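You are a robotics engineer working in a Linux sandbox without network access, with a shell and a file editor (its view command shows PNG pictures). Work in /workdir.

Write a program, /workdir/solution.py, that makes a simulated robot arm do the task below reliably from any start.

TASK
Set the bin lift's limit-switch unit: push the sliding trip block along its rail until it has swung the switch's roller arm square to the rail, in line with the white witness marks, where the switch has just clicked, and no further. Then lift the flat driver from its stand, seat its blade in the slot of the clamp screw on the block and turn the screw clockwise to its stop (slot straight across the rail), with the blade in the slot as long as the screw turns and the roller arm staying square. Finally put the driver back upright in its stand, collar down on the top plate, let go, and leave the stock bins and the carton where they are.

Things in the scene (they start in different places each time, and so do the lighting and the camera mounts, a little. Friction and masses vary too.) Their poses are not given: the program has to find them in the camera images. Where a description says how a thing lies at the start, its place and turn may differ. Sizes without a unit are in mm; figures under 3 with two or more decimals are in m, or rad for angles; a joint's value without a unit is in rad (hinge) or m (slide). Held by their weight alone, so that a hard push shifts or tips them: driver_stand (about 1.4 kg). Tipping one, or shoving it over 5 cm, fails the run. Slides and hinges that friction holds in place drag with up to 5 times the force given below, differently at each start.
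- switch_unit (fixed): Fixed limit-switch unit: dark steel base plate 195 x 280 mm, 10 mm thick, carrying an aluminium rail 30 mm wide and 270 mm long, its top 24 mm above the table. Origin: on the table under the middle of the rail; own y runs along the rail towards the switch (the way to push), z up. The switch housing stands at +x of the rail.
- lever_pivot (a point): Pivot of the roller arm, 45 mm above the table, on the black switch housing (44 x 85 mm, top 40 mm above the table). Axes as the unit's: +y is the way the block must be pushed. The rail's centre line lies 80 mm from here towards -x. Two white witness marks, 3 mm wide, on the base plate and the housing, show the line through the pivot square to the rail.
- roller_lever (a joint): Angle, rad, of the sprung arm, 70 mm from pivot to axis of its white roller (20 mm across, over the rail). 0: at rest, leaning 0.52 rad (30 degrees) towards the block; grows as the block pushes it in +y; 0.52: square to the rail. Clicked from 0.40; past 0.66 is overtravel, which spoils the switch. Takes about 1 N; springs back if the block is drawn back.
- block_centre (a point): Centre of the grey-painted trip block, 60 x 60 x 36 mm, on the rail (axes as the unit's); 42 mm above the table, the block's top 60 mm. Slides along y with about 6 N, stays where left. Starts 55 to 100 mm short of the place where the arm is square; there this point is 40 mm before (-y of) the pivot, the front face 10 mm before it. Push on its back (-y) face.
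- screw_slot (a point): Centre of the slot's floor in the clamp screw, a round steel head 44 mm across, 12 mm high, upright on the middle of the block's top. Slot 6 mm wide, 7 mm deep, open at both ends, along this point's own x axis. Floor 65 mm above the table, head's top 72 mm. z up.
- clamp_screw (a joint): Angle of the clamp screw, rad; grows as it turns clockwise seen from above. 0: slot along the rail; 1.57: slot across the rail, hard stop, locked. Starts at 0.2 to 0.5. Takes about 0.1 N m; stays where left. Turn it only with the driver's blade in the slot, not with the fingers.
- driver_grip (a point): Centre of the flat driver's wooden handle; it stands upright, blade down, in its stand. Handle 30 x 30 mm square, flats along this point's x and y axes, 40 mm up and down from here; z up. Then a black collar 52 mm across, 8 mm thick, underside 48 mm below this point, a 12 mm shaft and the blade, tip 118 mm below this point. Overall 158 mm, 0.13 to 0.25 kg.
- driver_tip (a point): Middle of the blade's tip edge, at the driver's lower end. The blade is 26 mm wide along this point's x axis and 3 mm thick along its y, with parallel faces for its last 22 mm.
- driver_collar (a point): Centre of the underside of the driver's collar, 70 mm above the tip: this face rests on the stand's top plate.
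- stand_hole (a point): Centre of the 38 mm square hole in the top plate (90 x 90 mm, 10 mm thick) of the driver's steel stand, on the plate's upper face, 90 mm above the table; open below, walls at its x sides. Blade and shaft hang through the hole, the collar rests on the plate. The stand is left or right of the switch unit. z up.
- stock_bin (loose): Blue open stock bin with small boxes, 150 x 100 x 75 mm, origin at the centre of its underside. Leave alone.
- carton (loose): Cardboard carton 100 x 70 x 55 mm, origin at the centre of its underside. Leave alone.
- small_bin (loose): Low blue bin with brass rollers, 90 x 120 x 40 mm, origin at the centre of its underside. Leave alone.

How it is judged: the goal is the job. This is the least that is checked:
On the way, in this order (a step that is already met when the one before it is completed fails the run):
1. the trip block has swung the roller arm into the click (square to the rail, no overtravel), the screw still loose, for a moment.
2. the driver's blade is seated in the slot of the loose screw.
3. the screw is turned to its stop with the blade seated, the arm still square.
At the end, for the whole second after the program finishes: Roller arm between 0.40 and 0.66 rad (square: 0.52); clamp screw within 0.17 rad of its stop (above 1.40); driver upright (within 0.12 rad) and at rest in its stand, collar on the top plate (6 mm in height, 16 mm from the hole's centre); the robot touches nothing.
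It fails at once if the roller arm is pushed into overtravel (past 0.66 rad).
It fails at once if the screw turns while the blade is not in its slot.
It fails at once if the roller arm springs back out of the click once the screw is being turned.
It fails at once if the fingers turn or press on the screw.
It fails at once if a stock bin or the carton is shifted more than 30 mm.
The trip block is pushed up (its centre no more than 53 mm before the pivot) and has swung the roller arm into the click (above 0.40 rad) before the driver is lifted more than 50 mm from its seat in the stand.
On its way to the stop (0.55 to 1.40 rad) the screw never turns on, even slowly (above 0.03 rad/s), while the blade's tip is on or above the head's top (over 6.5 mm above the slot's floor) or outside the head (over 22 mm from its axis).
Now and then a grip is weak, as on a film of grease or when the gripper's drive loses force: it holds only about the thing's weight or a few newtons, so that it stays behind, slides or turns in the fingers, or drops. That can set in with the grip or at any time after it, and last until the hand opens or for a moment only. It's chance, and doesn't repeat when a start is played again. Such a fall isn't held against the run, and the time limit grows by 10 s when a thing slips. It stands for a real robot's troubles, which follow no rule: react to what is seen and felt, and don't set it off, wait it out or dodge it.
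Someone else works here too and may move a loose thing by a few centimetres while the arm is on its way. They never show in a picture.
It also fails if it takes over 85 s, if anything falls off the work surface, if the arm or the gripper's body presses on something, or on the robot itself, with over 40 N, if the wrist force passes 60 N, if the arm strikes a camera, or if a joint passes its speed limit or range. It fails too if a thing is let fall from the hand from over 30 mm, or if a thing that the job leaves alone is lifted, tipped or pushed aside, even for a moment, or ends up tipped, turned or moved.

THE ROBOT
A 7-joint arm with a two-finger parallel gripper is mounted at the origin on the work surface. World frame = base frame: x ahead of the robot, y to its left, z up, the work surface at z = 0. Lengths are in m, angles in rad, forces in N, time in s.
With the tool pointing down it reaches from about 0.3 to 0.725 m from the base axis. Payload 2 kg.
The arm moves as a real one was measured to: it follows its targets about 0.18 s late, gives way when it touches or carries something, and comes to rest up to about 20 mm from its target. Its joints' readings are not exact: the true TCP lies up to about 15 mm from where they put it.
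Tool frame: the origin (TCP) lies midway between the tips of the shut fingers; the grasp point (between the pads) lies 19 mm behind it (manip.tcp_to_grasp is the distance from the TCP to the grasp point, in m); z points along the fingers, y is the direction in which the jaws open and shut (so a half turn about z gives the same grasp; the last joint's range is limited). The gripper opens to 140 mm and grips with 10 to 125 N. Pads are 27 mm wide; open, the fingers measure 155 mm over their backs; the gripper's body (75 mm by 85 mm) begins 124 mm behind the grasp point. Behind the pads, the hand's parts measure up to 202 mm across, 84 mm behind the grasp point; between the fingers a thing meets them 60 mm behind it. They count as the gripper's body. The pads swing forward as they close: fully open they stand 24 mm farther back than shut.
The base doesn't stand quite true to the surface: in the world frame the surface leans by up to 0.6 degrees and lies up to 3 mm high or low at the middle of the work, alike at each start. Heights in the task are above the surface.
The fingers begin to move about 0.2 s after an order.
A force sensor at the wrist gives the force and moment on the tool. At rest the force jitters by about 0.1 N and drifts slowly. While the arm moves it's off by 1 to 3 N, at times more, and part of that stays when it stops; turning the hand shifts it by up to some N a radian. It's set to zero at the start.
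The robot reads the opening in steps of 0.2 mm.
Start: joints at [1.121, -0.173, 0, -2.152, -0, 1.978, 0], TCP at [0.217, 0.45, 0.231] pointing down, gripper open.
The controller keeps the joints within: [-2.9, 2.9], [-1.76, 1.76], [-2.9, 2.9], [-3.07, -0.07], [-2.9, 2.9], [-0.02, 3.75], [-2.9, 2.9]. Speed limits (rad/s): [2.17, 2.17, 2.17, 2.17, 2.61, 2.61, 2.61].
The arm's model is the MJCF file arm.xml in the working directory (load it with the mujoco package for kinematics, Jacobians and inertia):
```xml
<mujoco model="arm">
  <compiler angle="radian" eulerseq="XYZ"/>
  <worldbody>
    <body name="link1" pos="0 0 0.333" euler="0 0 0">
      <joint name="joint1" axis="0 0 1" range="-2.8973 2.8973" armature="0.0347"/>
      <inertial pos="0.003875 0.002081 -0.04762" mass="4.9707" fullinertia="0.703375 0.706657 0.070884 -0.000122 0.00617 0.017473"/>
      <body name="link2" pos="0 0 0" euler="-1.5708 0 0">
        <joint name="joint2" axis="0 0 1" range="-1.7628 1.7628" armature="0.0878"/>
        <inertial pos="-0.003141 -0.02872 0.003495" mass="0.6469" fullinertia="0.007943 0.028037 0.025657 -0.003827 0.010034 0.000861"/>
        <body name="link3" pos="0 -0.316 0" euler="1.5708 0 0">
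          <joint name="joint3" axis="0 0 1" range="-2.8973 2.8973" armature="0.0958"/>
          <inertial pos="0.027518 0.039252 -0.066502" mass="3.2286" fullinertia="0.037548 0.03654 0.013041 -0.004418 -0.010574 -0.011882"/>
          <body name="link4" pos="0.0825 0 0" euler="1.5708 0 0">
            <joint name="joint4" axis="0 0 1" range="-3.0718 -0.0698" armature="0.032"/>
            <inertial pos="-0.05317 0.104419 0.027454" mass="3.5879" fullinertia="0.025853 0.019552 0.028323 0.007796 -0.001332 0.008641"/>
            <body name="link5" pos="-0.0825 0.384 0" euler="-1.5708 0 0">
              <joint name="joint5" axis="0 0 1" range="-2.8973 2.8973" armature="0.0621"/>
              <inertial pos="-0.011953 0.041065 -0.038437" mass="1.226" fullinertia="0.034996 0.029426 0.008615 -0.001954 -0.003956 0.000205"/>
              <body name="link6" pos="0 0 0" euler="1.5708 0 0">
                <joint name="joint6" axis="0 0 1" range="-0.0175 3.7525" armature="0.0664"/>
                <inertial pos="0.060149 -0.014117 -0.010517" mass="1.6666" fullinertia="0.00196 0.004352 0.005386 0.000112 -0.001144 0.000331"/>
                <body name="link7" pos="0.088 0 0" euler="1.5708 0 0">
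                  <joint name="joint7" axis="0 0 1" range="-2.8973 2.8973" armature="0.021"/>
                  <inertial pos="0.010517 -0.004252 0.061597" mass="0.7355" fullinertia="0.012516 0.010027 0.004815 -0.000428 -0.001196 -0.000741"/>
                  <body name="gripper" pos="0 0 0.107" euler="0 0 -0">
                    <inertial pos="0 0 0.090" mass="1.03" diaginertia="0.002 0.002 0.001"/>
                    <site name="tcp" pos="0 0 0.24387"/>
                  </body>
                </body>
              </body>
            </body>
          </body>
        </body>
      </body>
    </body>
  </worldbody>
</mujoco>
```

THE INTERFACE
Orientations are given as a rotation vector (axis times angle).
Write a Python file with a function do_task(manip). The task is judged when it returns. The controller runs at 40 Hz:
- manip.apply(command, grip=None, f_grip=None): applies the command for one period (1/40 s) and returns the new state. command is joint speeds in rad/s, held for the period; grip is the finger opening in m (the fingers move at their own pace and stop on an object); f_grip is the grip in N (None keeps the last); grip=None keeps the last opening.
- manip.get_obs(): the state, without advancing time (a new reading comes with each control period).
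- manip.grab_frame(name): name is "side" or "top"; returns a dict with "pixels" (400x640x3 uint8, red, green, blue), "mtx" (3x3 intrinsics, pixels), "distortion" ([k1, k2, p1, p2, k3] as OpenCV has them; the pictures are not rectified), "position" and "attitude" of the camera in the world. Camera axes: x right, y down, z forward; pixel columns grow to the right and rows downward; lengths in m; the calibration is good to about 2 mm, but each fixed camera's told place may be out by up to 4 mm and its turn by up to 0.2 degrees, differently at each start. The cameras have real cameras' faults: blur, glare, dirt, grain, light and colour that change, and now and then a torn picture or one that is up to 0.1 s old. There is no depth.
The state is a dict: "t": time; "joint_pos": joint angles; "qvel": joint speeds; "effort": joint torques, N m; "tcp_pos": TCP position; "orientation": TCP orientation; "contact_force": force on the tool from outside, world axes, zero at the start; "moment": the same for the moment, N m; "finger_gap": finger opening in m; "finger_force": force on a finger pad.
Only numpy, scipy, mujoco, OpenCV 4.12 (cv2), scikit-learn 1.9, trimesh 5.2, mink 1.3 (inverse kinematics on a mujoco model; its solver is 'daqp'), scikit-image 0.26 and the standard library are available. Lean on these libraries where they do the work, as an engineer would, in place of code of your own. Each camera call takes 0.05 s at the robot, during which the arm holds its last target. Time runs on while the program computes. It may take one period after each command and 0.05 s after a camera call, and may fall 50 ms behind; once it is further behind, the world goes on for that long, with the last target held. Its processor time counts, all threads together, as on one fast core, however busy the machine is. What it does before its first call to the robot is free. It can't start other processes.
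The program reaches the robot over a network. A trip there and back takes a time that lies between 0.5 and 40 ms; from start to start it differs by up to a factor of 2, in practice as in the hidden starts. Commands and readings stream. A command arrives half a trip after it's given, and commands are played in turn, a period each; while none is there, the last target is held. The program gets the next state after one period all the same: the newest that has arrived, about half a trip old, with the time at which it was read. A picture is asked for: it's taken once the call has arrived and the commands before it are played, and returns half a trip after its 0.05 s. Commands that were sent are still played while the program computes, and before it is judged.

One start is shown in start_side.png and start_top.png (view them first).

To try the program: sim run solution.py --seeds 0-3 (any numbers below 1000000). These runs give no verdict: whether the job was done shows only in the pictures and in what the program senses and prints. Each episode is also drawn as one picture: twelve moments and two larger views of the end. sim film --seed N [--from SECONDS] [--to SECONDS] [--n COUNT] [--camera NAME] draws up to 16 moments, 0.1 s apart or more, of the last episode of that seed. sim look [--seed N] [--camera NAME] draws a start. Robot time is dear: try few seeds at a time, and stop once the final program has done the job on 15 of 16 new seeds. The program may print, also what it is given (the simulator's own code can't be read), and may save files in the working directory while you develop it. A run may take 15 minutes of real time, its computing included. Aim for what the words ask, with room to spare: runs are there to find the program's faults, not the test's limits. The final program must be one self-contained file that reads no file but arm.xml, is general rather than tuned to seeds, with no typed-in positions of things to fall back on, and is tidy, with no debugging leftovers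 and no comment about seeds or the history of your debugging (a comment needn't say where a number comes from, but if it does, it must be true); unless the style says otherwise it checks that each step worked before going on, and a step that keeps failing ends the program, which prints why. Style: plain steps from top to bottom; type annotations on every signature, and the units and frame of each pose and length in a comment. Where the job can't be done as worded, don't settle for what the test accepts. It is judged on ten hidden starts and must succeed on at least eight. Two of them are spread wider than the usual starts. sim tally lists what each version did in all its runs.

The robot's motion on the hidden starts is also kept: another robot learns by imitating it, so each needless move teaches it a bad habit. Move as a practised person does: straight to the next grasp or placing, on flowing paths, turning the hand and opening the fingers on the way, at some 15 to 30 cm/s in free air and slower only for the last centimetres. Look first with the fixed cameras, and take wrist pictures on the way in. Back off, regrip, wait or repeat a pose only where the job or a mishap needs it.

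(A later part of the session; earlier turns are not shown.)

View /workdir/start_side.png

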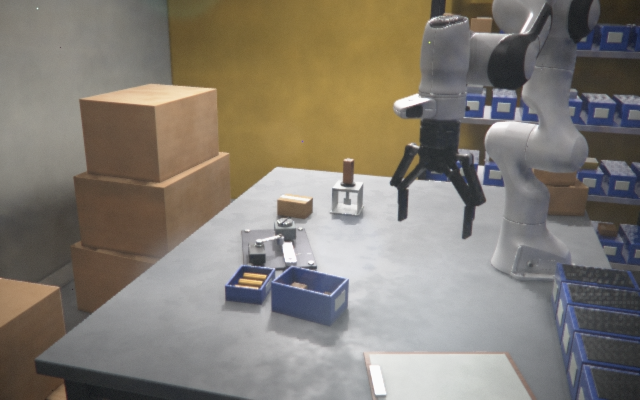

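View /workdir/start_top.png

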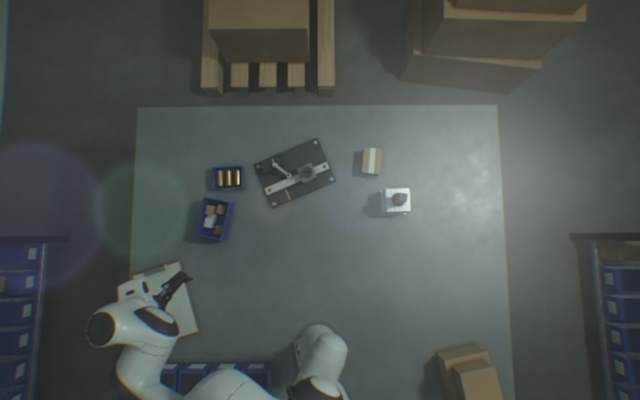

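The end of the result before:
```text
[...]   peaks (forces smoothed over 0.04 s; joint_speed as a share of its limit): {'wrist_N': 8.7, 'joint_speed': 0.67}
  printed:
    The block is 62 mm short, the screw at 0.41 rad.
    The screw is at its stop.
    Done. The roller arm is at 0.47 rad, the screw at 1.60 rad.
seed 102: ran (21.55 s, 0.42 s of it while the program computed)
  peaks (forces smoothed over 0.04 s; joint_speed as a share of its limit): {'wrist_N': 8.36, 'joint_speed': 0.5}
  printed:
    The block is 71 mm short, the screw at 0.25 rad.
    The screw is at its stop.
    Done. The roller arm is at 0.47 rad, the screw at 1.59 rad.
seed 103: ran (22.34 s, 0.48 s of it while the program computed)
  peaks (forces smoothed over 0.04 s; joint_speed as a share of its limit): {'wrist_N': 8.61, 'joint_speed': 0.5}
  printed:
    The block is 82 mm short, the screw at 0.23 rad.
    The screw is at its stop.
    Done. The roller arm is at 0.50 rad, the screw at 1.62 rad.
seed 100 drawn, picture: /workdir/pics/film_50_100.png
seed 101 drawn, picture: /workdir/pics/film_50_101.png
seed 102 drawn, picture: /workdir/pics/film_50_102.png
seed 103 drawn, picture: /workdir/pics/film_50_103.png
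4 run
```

```bash
cd /workdir && cat > dev/ends.py <<'E'
import sys,cv2,numpy as np,glob,os
R=[]
for s in sys.argv[1:]:
    f=max(glob.glob(f'/workdir/pics/film_*_{s}.png'),key=os.path.getmtime);a=cv2.imread(f)[675:]
    r=cv2.resize(np.hstack([a[130:330,100:480],a[150:350,770:1090]]),None,fx=2,fy=2,interpolation=cv2.INTER_CUBIC);cv2.putText(r,s,(5,25),0,.9,(0,255,255),2);R.append(r)
cv2.imwrite('/workdir/pics/ends.png',np.vstack(R))
E
python dev/ends.py 100 101 102 103
```

View /workdir/pics/ends.png

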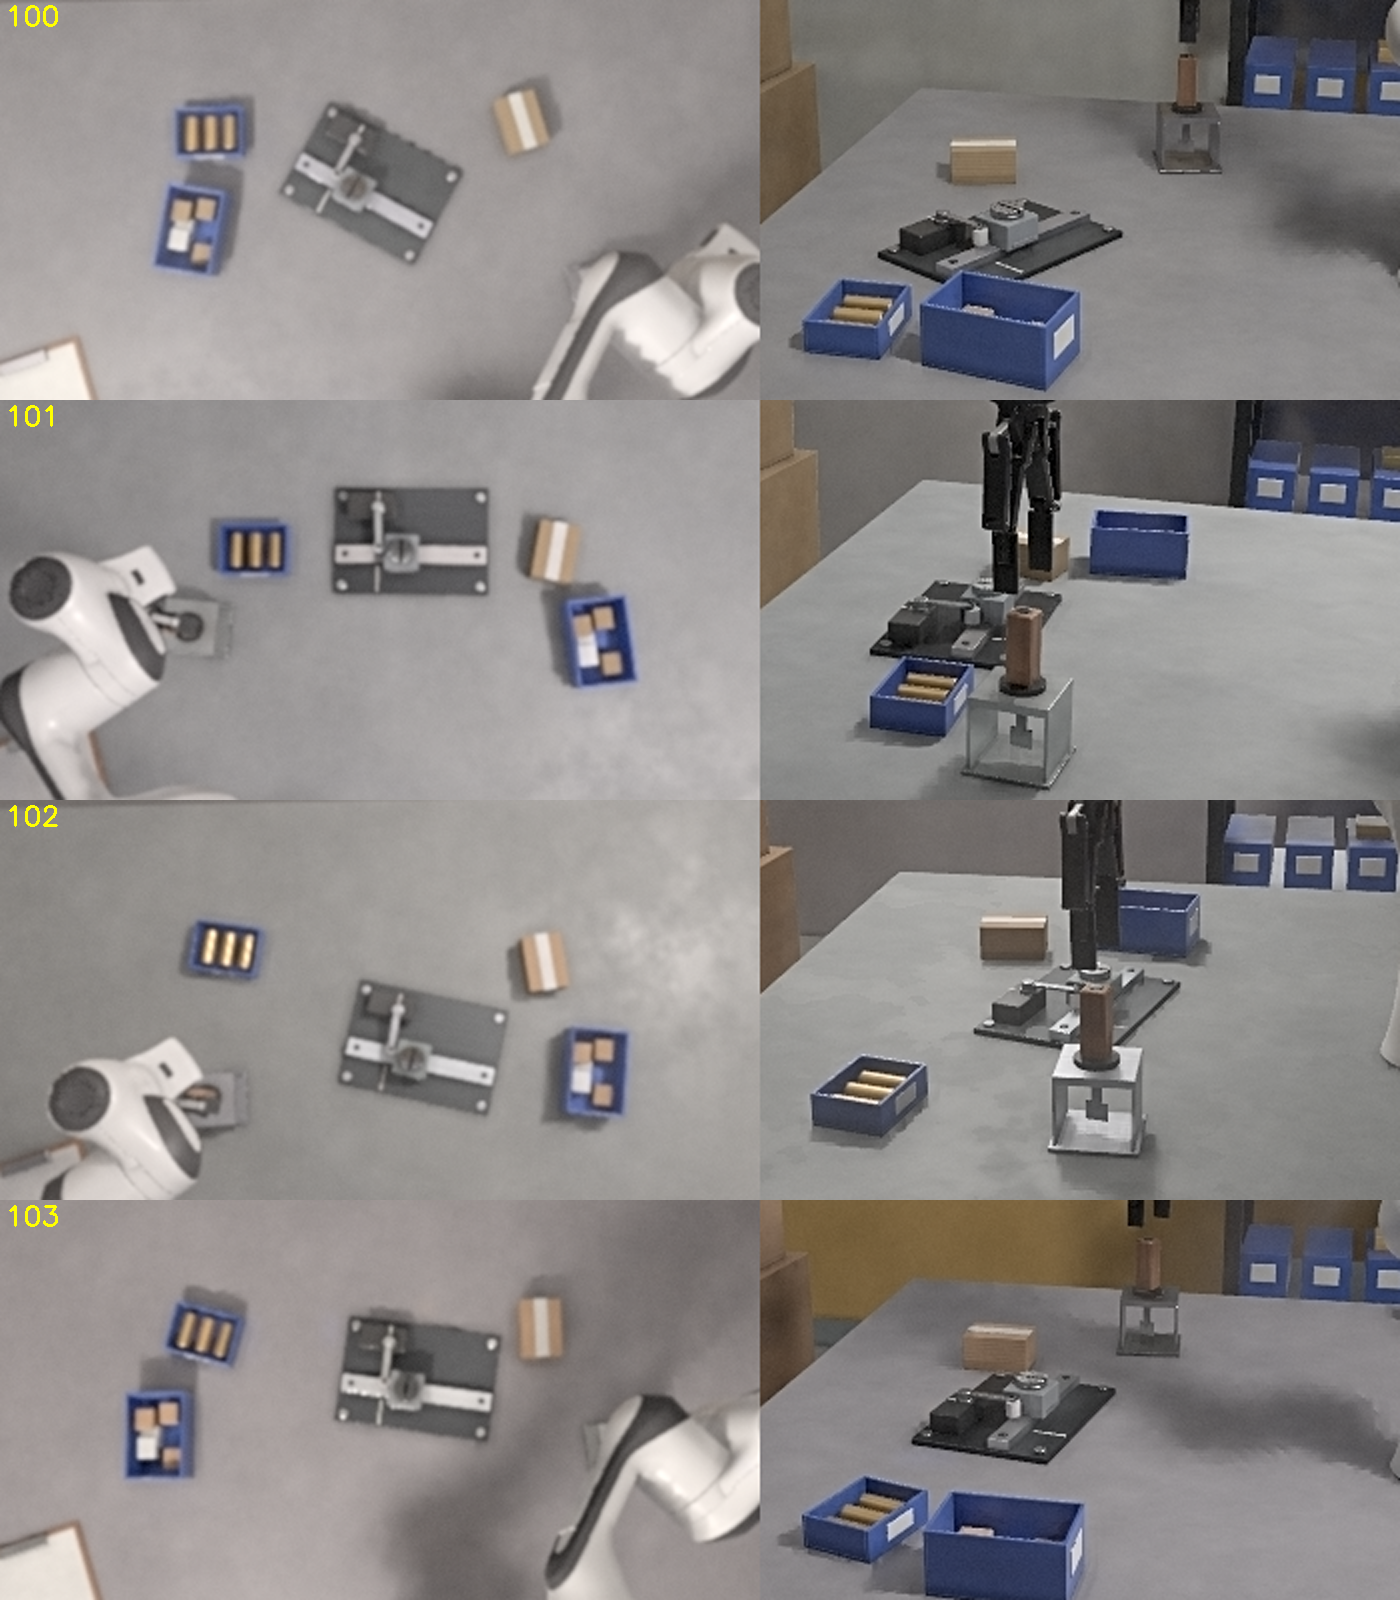

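```bash
cd /workdir && sim run solution.py --seeds 104-107 | grep -v 'printed:\|drawn'; python dev/ends.py 104 105 106 107
```

View /workdir/pics/ends.png

```text
seed 104: ran (21.85 s, 0.47 s of it while the program computed)
  peaks (forces smoothed over 0.04 s; joint_speed as a share of its limit): {'wrist_N': 8.31, 'joint_speed': 0.51}
    The block is 75 mm short, the screw at 0.25 rad.
    The screw is at its stop.
    Done. The roller arm is at 0.48 rad, the screw at 1.60 rad.
seed 105: ran (22.4 s, 0.49 s of it while the program computed)
  peaks (forces smoothed over 0.04 s; joint_speed as a share of its limit): {'wrist_N': 8.6, 'joint_speed': 0.65}
    The block is 93 mm short, the screw at 0.43 rad.
    The screw is at its stop.
    Done. The roller arm is at 0.54 rad, the screw at 1.57 rad.
seed 106: ran (21.67 s, 0.5 s of it while the program computed)
  peaks (forces smoothed over 0.04 s; joint_speed as a share of its limit): {'wrist_N': 8.76, 'joint_speed': 0.48}
    The block is 100 mm short, the screw at 0.41 rad.
    The screw is at its stop.
    Done. The roller arm is at 0.52 rad, the screw at 1.56 rad.
seed 107: ran (20.92 s, 0.47 s of it while the program computed)
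  peaks (forces smoothed over 0.04 s; joint_speed as a share of its limit): {'wrist_N': 8.64, 'joint_speed': 0.69}
    The block is 59 mm short, the screw at 0.51 rad.
    The screw is at its stop.
    Done. The roller arm is at 0.51 rad, the screw at 1.59 rad.
4 run
```

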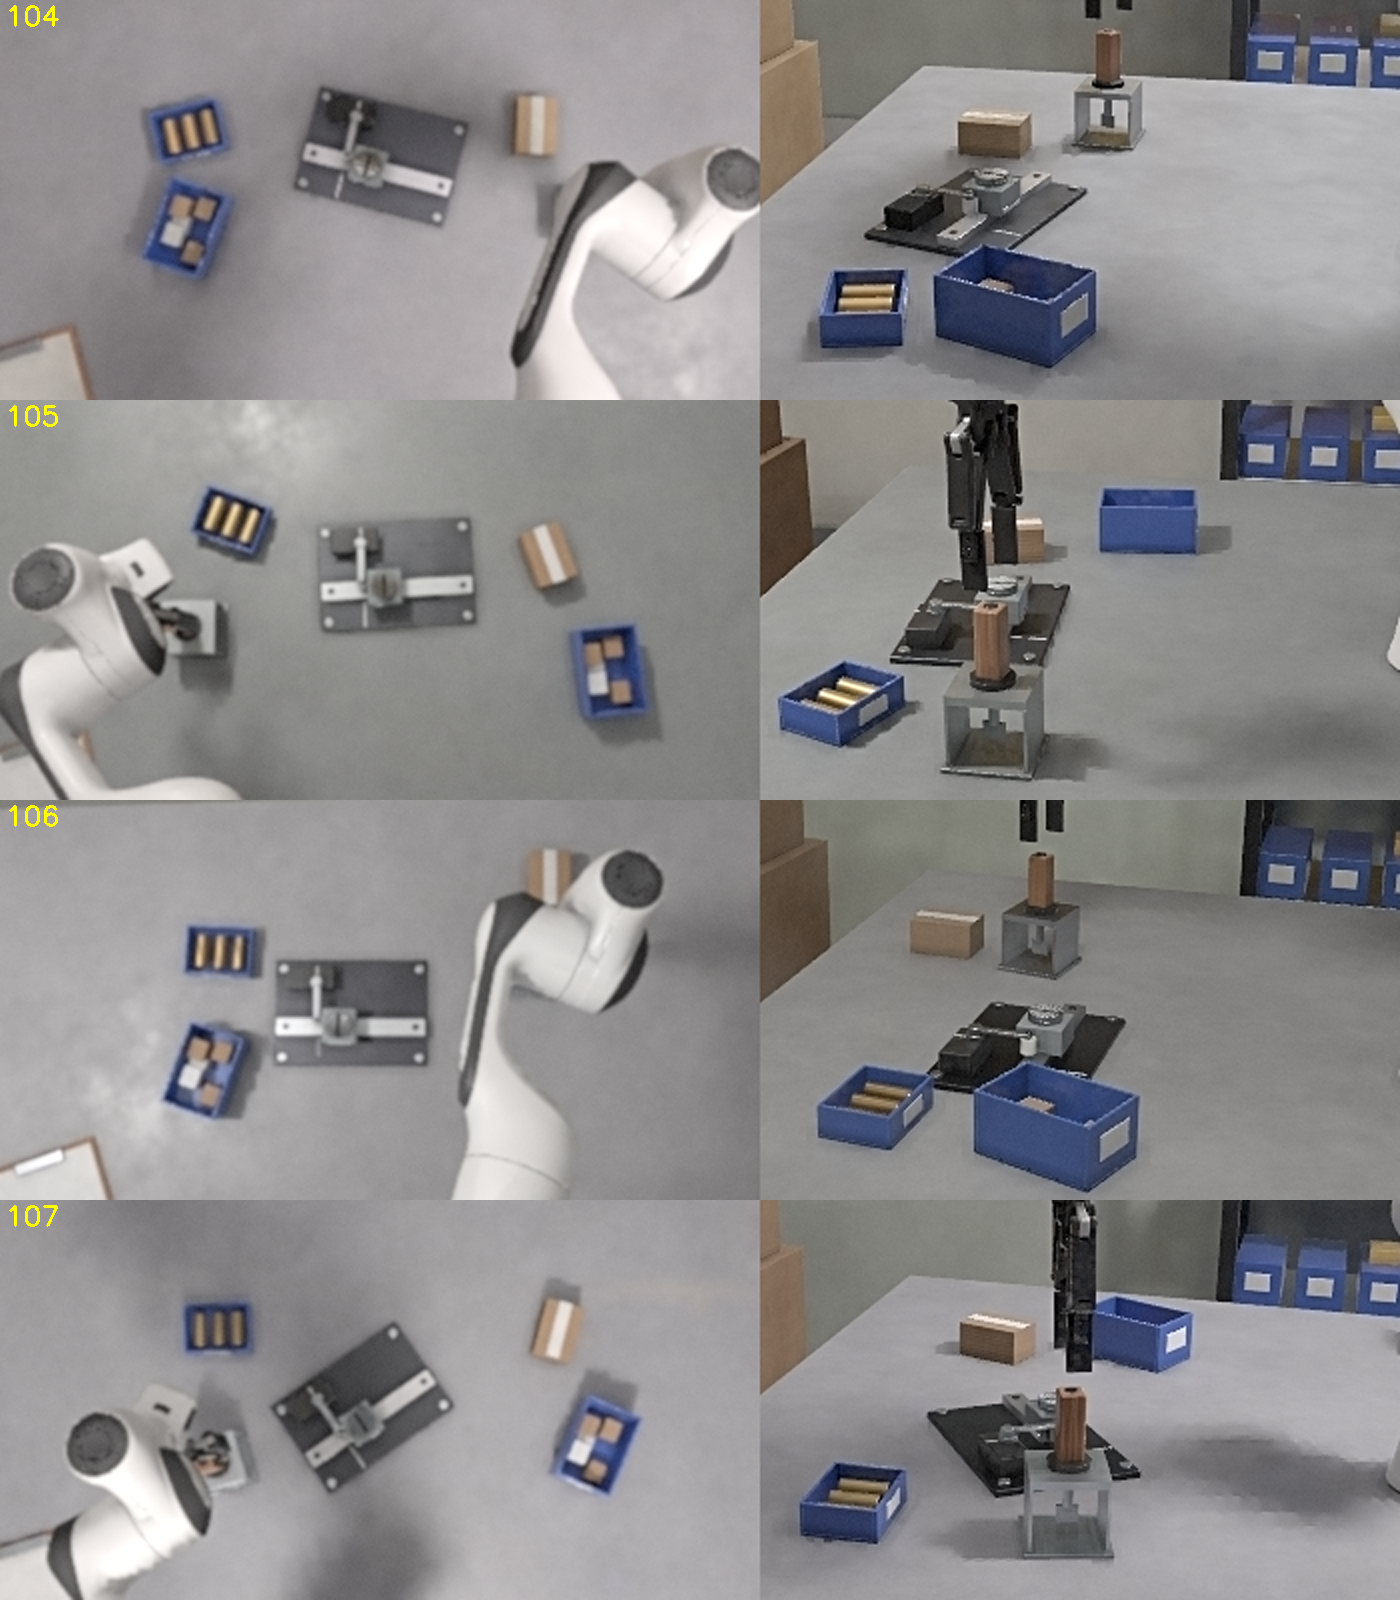

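```bash
cd /workdir && sim run solution.py --seeds 108-111 | grep -v 'printed:\|drawn'; python dev/ends.py 108 109 110 111
```

View /workdir/pics/ends.png

```text
seed 108: ran (23.12 s, 0.4 s of it while the program computed)
  peaks (forces smoothed over 0.04 s; joint_speed as a share of its limit): {'wrist_N': 8.52, 'joint_speed': 0.64}
    The block is 66 mm short, the screw at 0.40 rad.
    The grip is weak: gripping again.
    The screw is at its stop.
    Done. The roller arm is at 0.51 rad, the screw at 1.59 rad.
seed 109: ran (23.82 s, 0.5 s of it while the program computed)
  peaks (forces smoothed over 0.04 s; joint_speed as a share of its limit): {'wrist_N': 8.3, 'joint_speed': 0.47}
    The block is 95 mm short, the screw at 0.29 rad.
    The grip is weak: gripping again.
    The screw is at its stop.
    Done. The roller arm is at 0.50 rad, the screw at 1.57 rad.
seed 110: ran (22.37 s, 0.42 s of it while the program computed)
  peaks (forces smoothed over 0.04 s; joint_speed as a share of its limit): {'wrist_N': 8.94, 'joint_speed': 0.48}
    The block is 69 mm short, the screw at 0.36 rad.
    The screw is at its stop.
    Done. The roller arm is at 0.47 rad, the screw at 1.58 rad.
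seed 111: ran (21.39 s, 0.48 s of it while the program computed)
  peaks (forces smoothed over 0.04 s; joint_speed as a share of its limit): {'wrist_N': 8.71, 'joint_speed': 0.54}
    The block is 56 mm short, the screw at 0.31 rad.
    The screw is at its stop.
    Done. The roller arm is at 0.47 rad, the screw at 1.59 rad.
4 run
```

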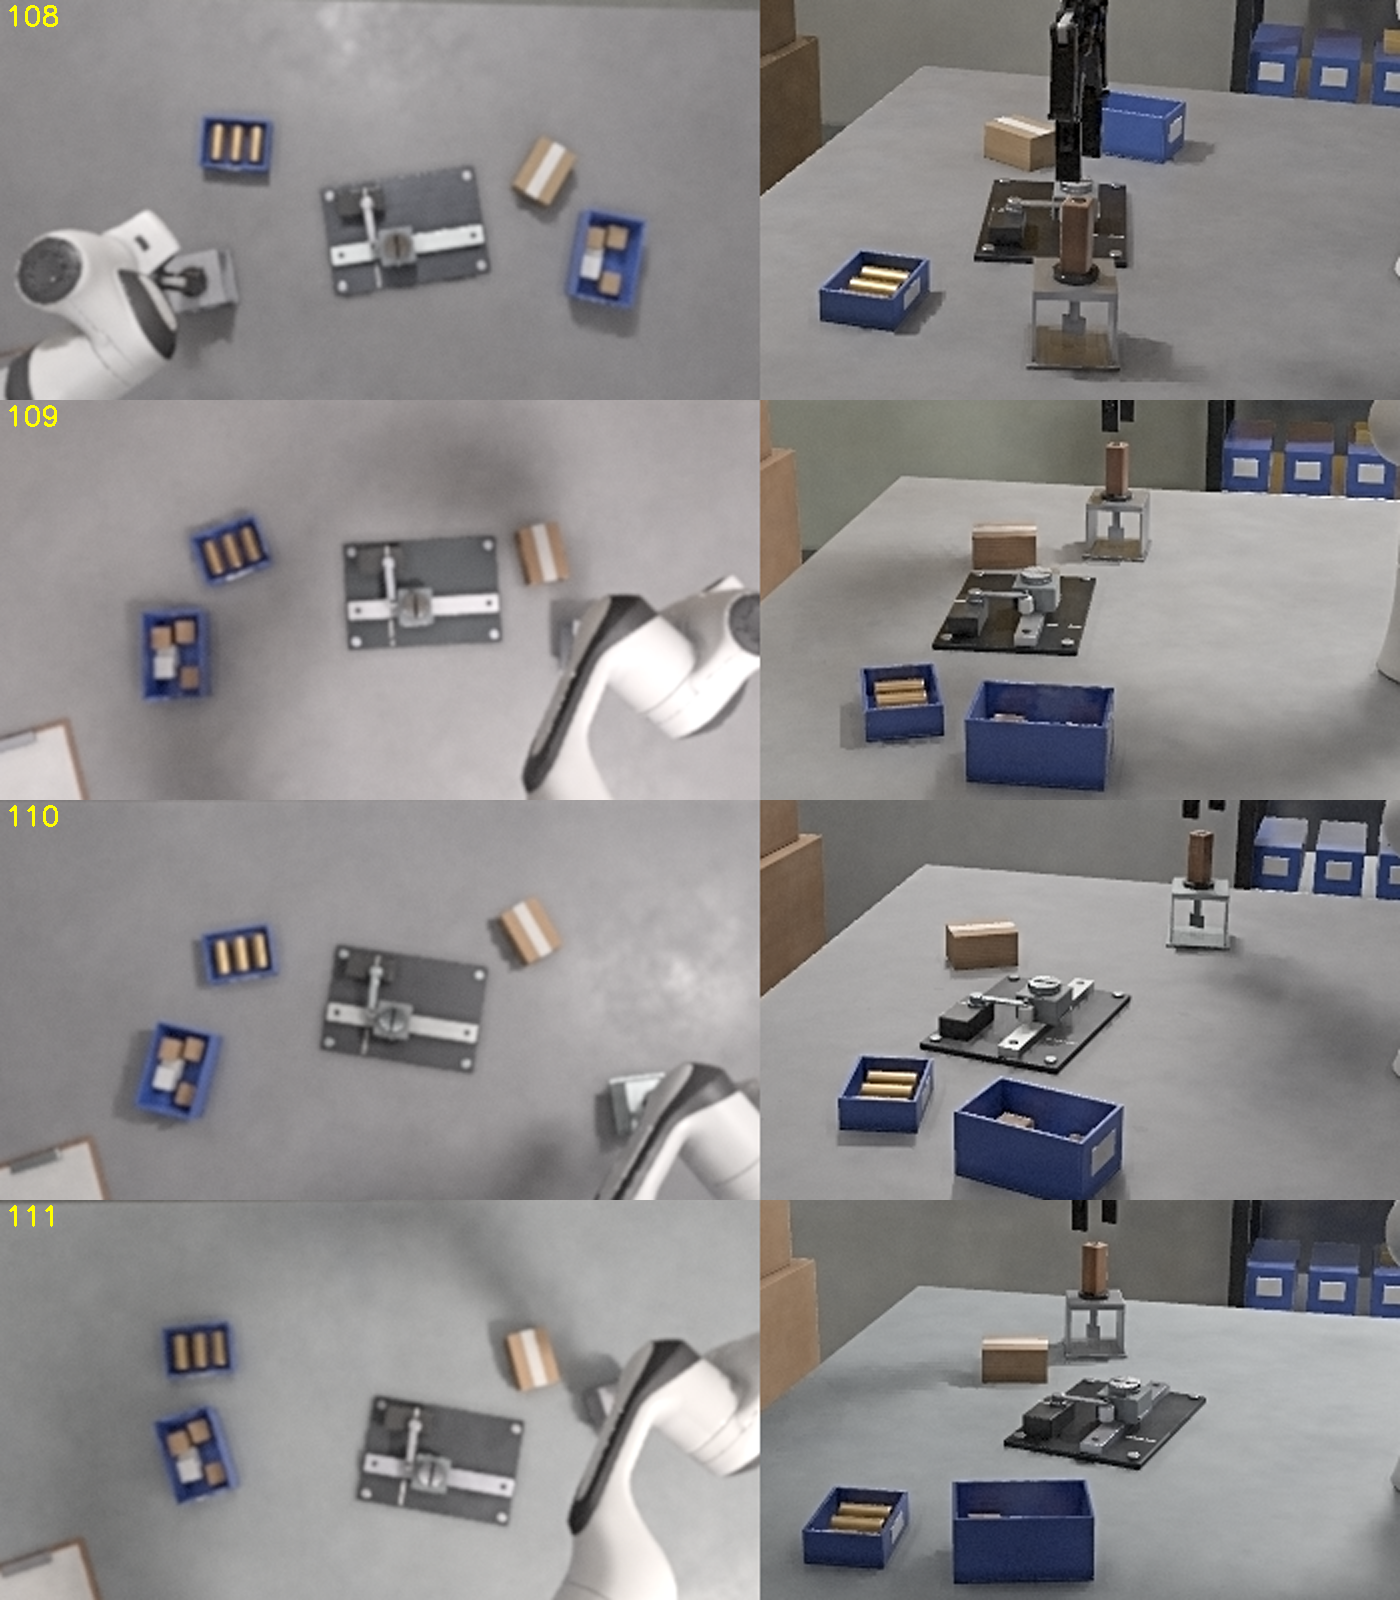

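```bash
cd /workdir && sim run solution.py --seeds 112-115 | grep -v 'printed:\|drawn'; python dev/ends.py 112 113 114 115; sim tally | tail -9; grep -n -i 'debug\|seed\|open(' solution.py
```

View /workdir/pics/ends.png

```text
seed 112: ran (21.86 s, 0.52 s of it while the program computed)
  peaks (forces smoothed over 0.04 s; joint_speed as a share of its limit): {'wrist_N': 8.35, 'joint_speed': 0.5}
    The block is 101 mm short, the screw at 0.31 rad.
    The screw is at its stop.
    Done. The roller arm is at 0.54 rad, the screw at 1.58 rad.
seed 113: ran (21.85 s, 0.5 s of it while the program computed)
  peaks (forces smoothed over 0.04 s; joint_speed as a share of its limit): {'wrist_N': 8.28, 'joint_speed': 0.7}
    The block is 94 mm short, the screw at 0.36 rad.
    The screw is at its stop.
    Done. The roller arm is at 0.48 rad, the screw at 1.59 rad.
seed 114: ran (23.7 s, 0.46 s of it while the program computed)
  peaks (forces smoothed over 0.04 s; joint_speed as a share of its limit): {'wrist_N': 8.38, 'joint_speed': 0.47}
    The block is 91 mm short, the screw at 0.36 rad.
    The grip is weak: gripping again.
    The screw is at its stop.
    Done. The roller arm is at 0.56 rad, the screw at 1.59 rad.
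seed 115: ran (24.06 s, 0.42 s of it while the program computed)
  peaks (forces smoothed over 0.04 s; joint_speed as a share of its limit): {'wrist_N': 8.43, 'joint_speed': 0.61}
    The block is 102 mm short, the screw at 0.18 rad.
    The grip is weak: gripping again.
    The screw is at its stop.
    Done. The roller arm is at 0.53 rad, the screw at 1.57 rad.
4 run
version 4, dev/ident2.py: 1 runs, on seeds 5; peak wrist force 5 N, highest fall 0 mm, largest shift of a thing to be left alone 0 mm
version 5, dev/trial.py: 2 runs, on seeds 1,9; peak wrist force 60 N, highest fall 0 mm, largest shift of a thing to be left alone 0 mm
version 6, dev/trial.py: 10 runs, on seeds 0-1,4,7,9-12,14-15; peak wrist force 46 N, highest fall 0 mm, largest shift of a thing to be left alone 0 mm
version 7, dev/trial.py: 3 runs, on seeds 1,15,20; peak wrist force 15 N, highest fall 0 mm, largest shift of a thing to be left alone 0 mm
version 8, dev/trial.py: 6 runs, on seeds 1,12,21-24; peak wrist force 8 N, highest fall 0 mm, largest shift of a thing to be left alone 0 mm
version 9, dev/trial.py: 3 runs, on seeds 12,30-31; peak wrist force 8 N, highest fall 0 mm, largest shift of a thing to be left alone 0 mm
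version 10, dev/trial_inj.py: 1 runs, on seeds 32; peak wrist force 8 N, highest fall 0 mm, largest shift of a thing to be left alone 0 mm
version 11, dev/trial_inj.py: 1 runs, on seeds 33; peak wrist force 8 N, highest fall 0 mm, largest shift of a thing to be left alone 0 mm
version 12, solution.py as it stands: 16 runs, on seeds 100-115; peak wrist force 9 N, highest fall 0 mm, largest shift of a thing to be left alone 0 mm
```

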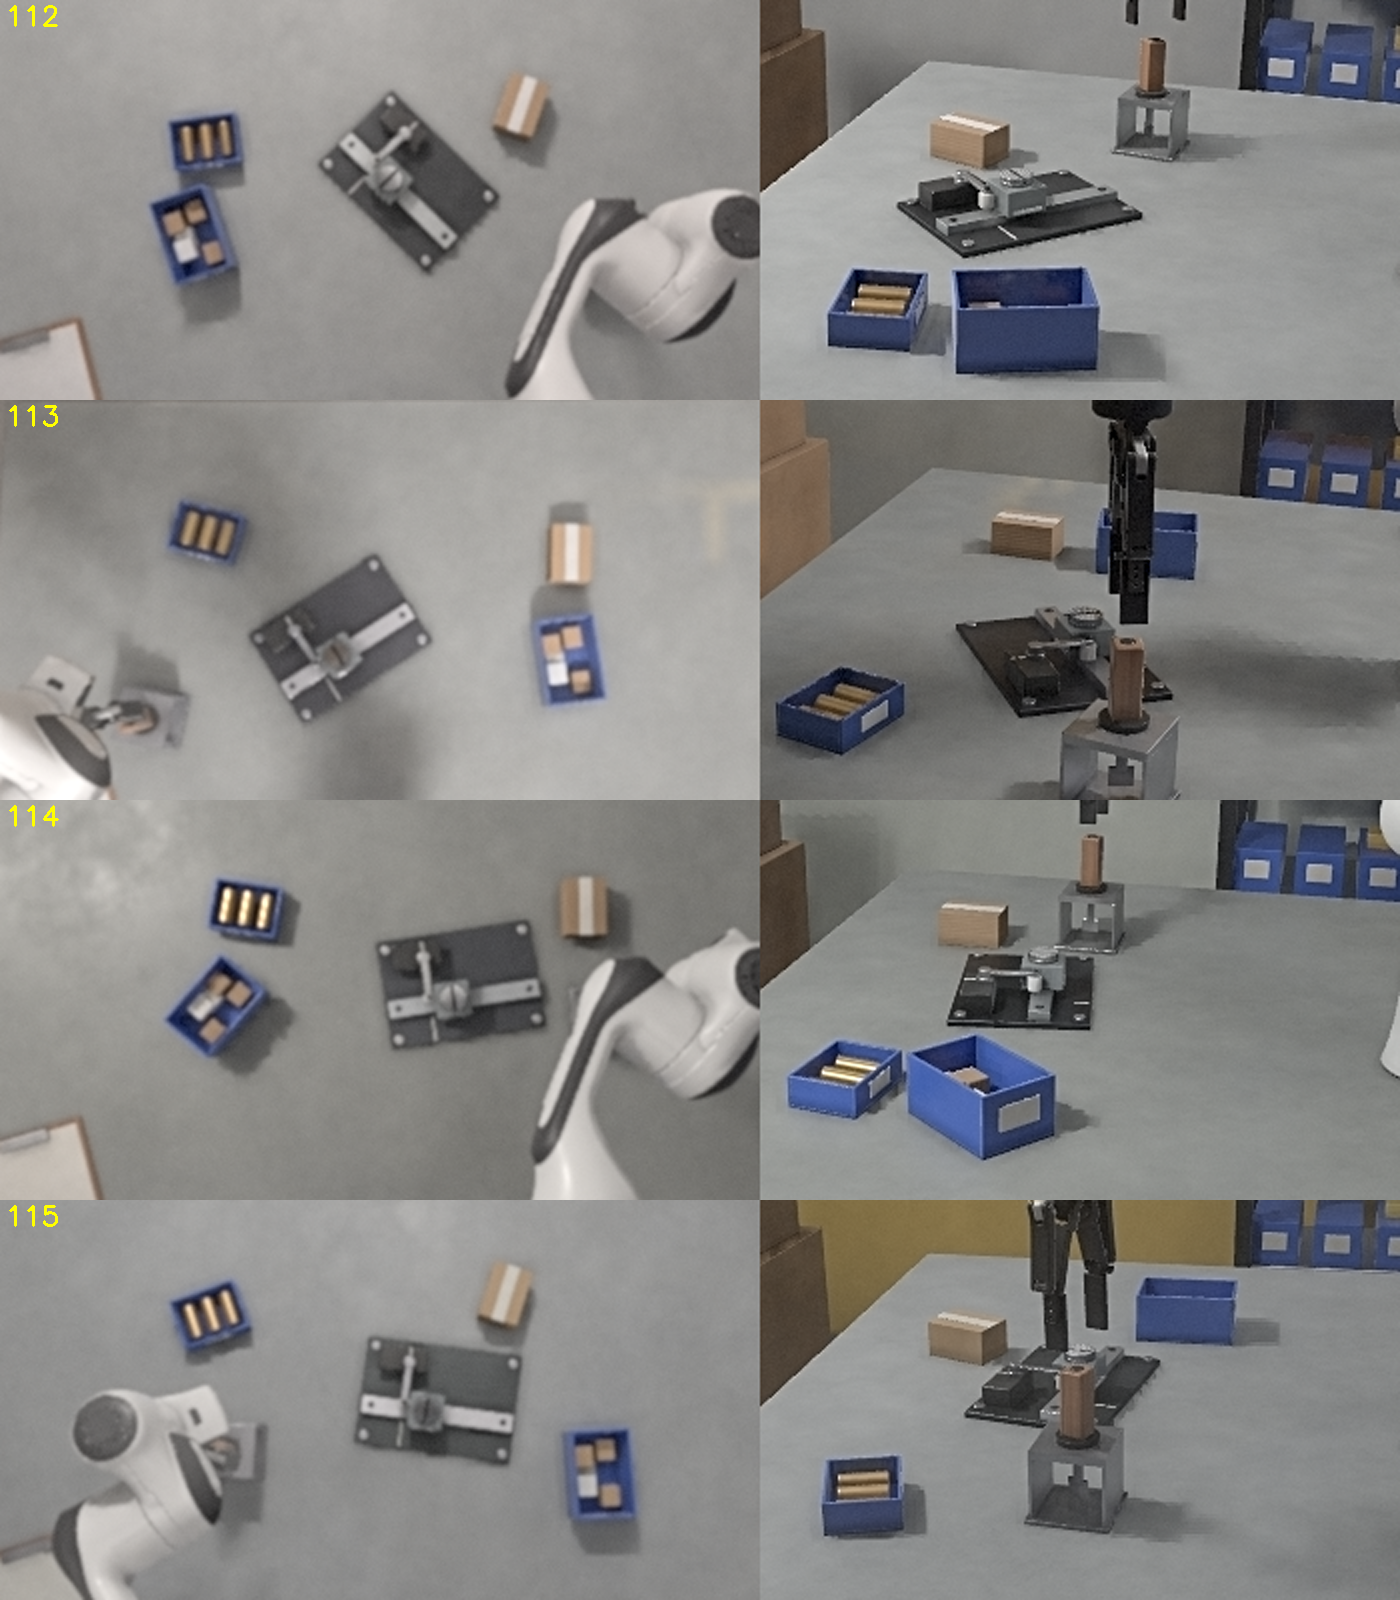

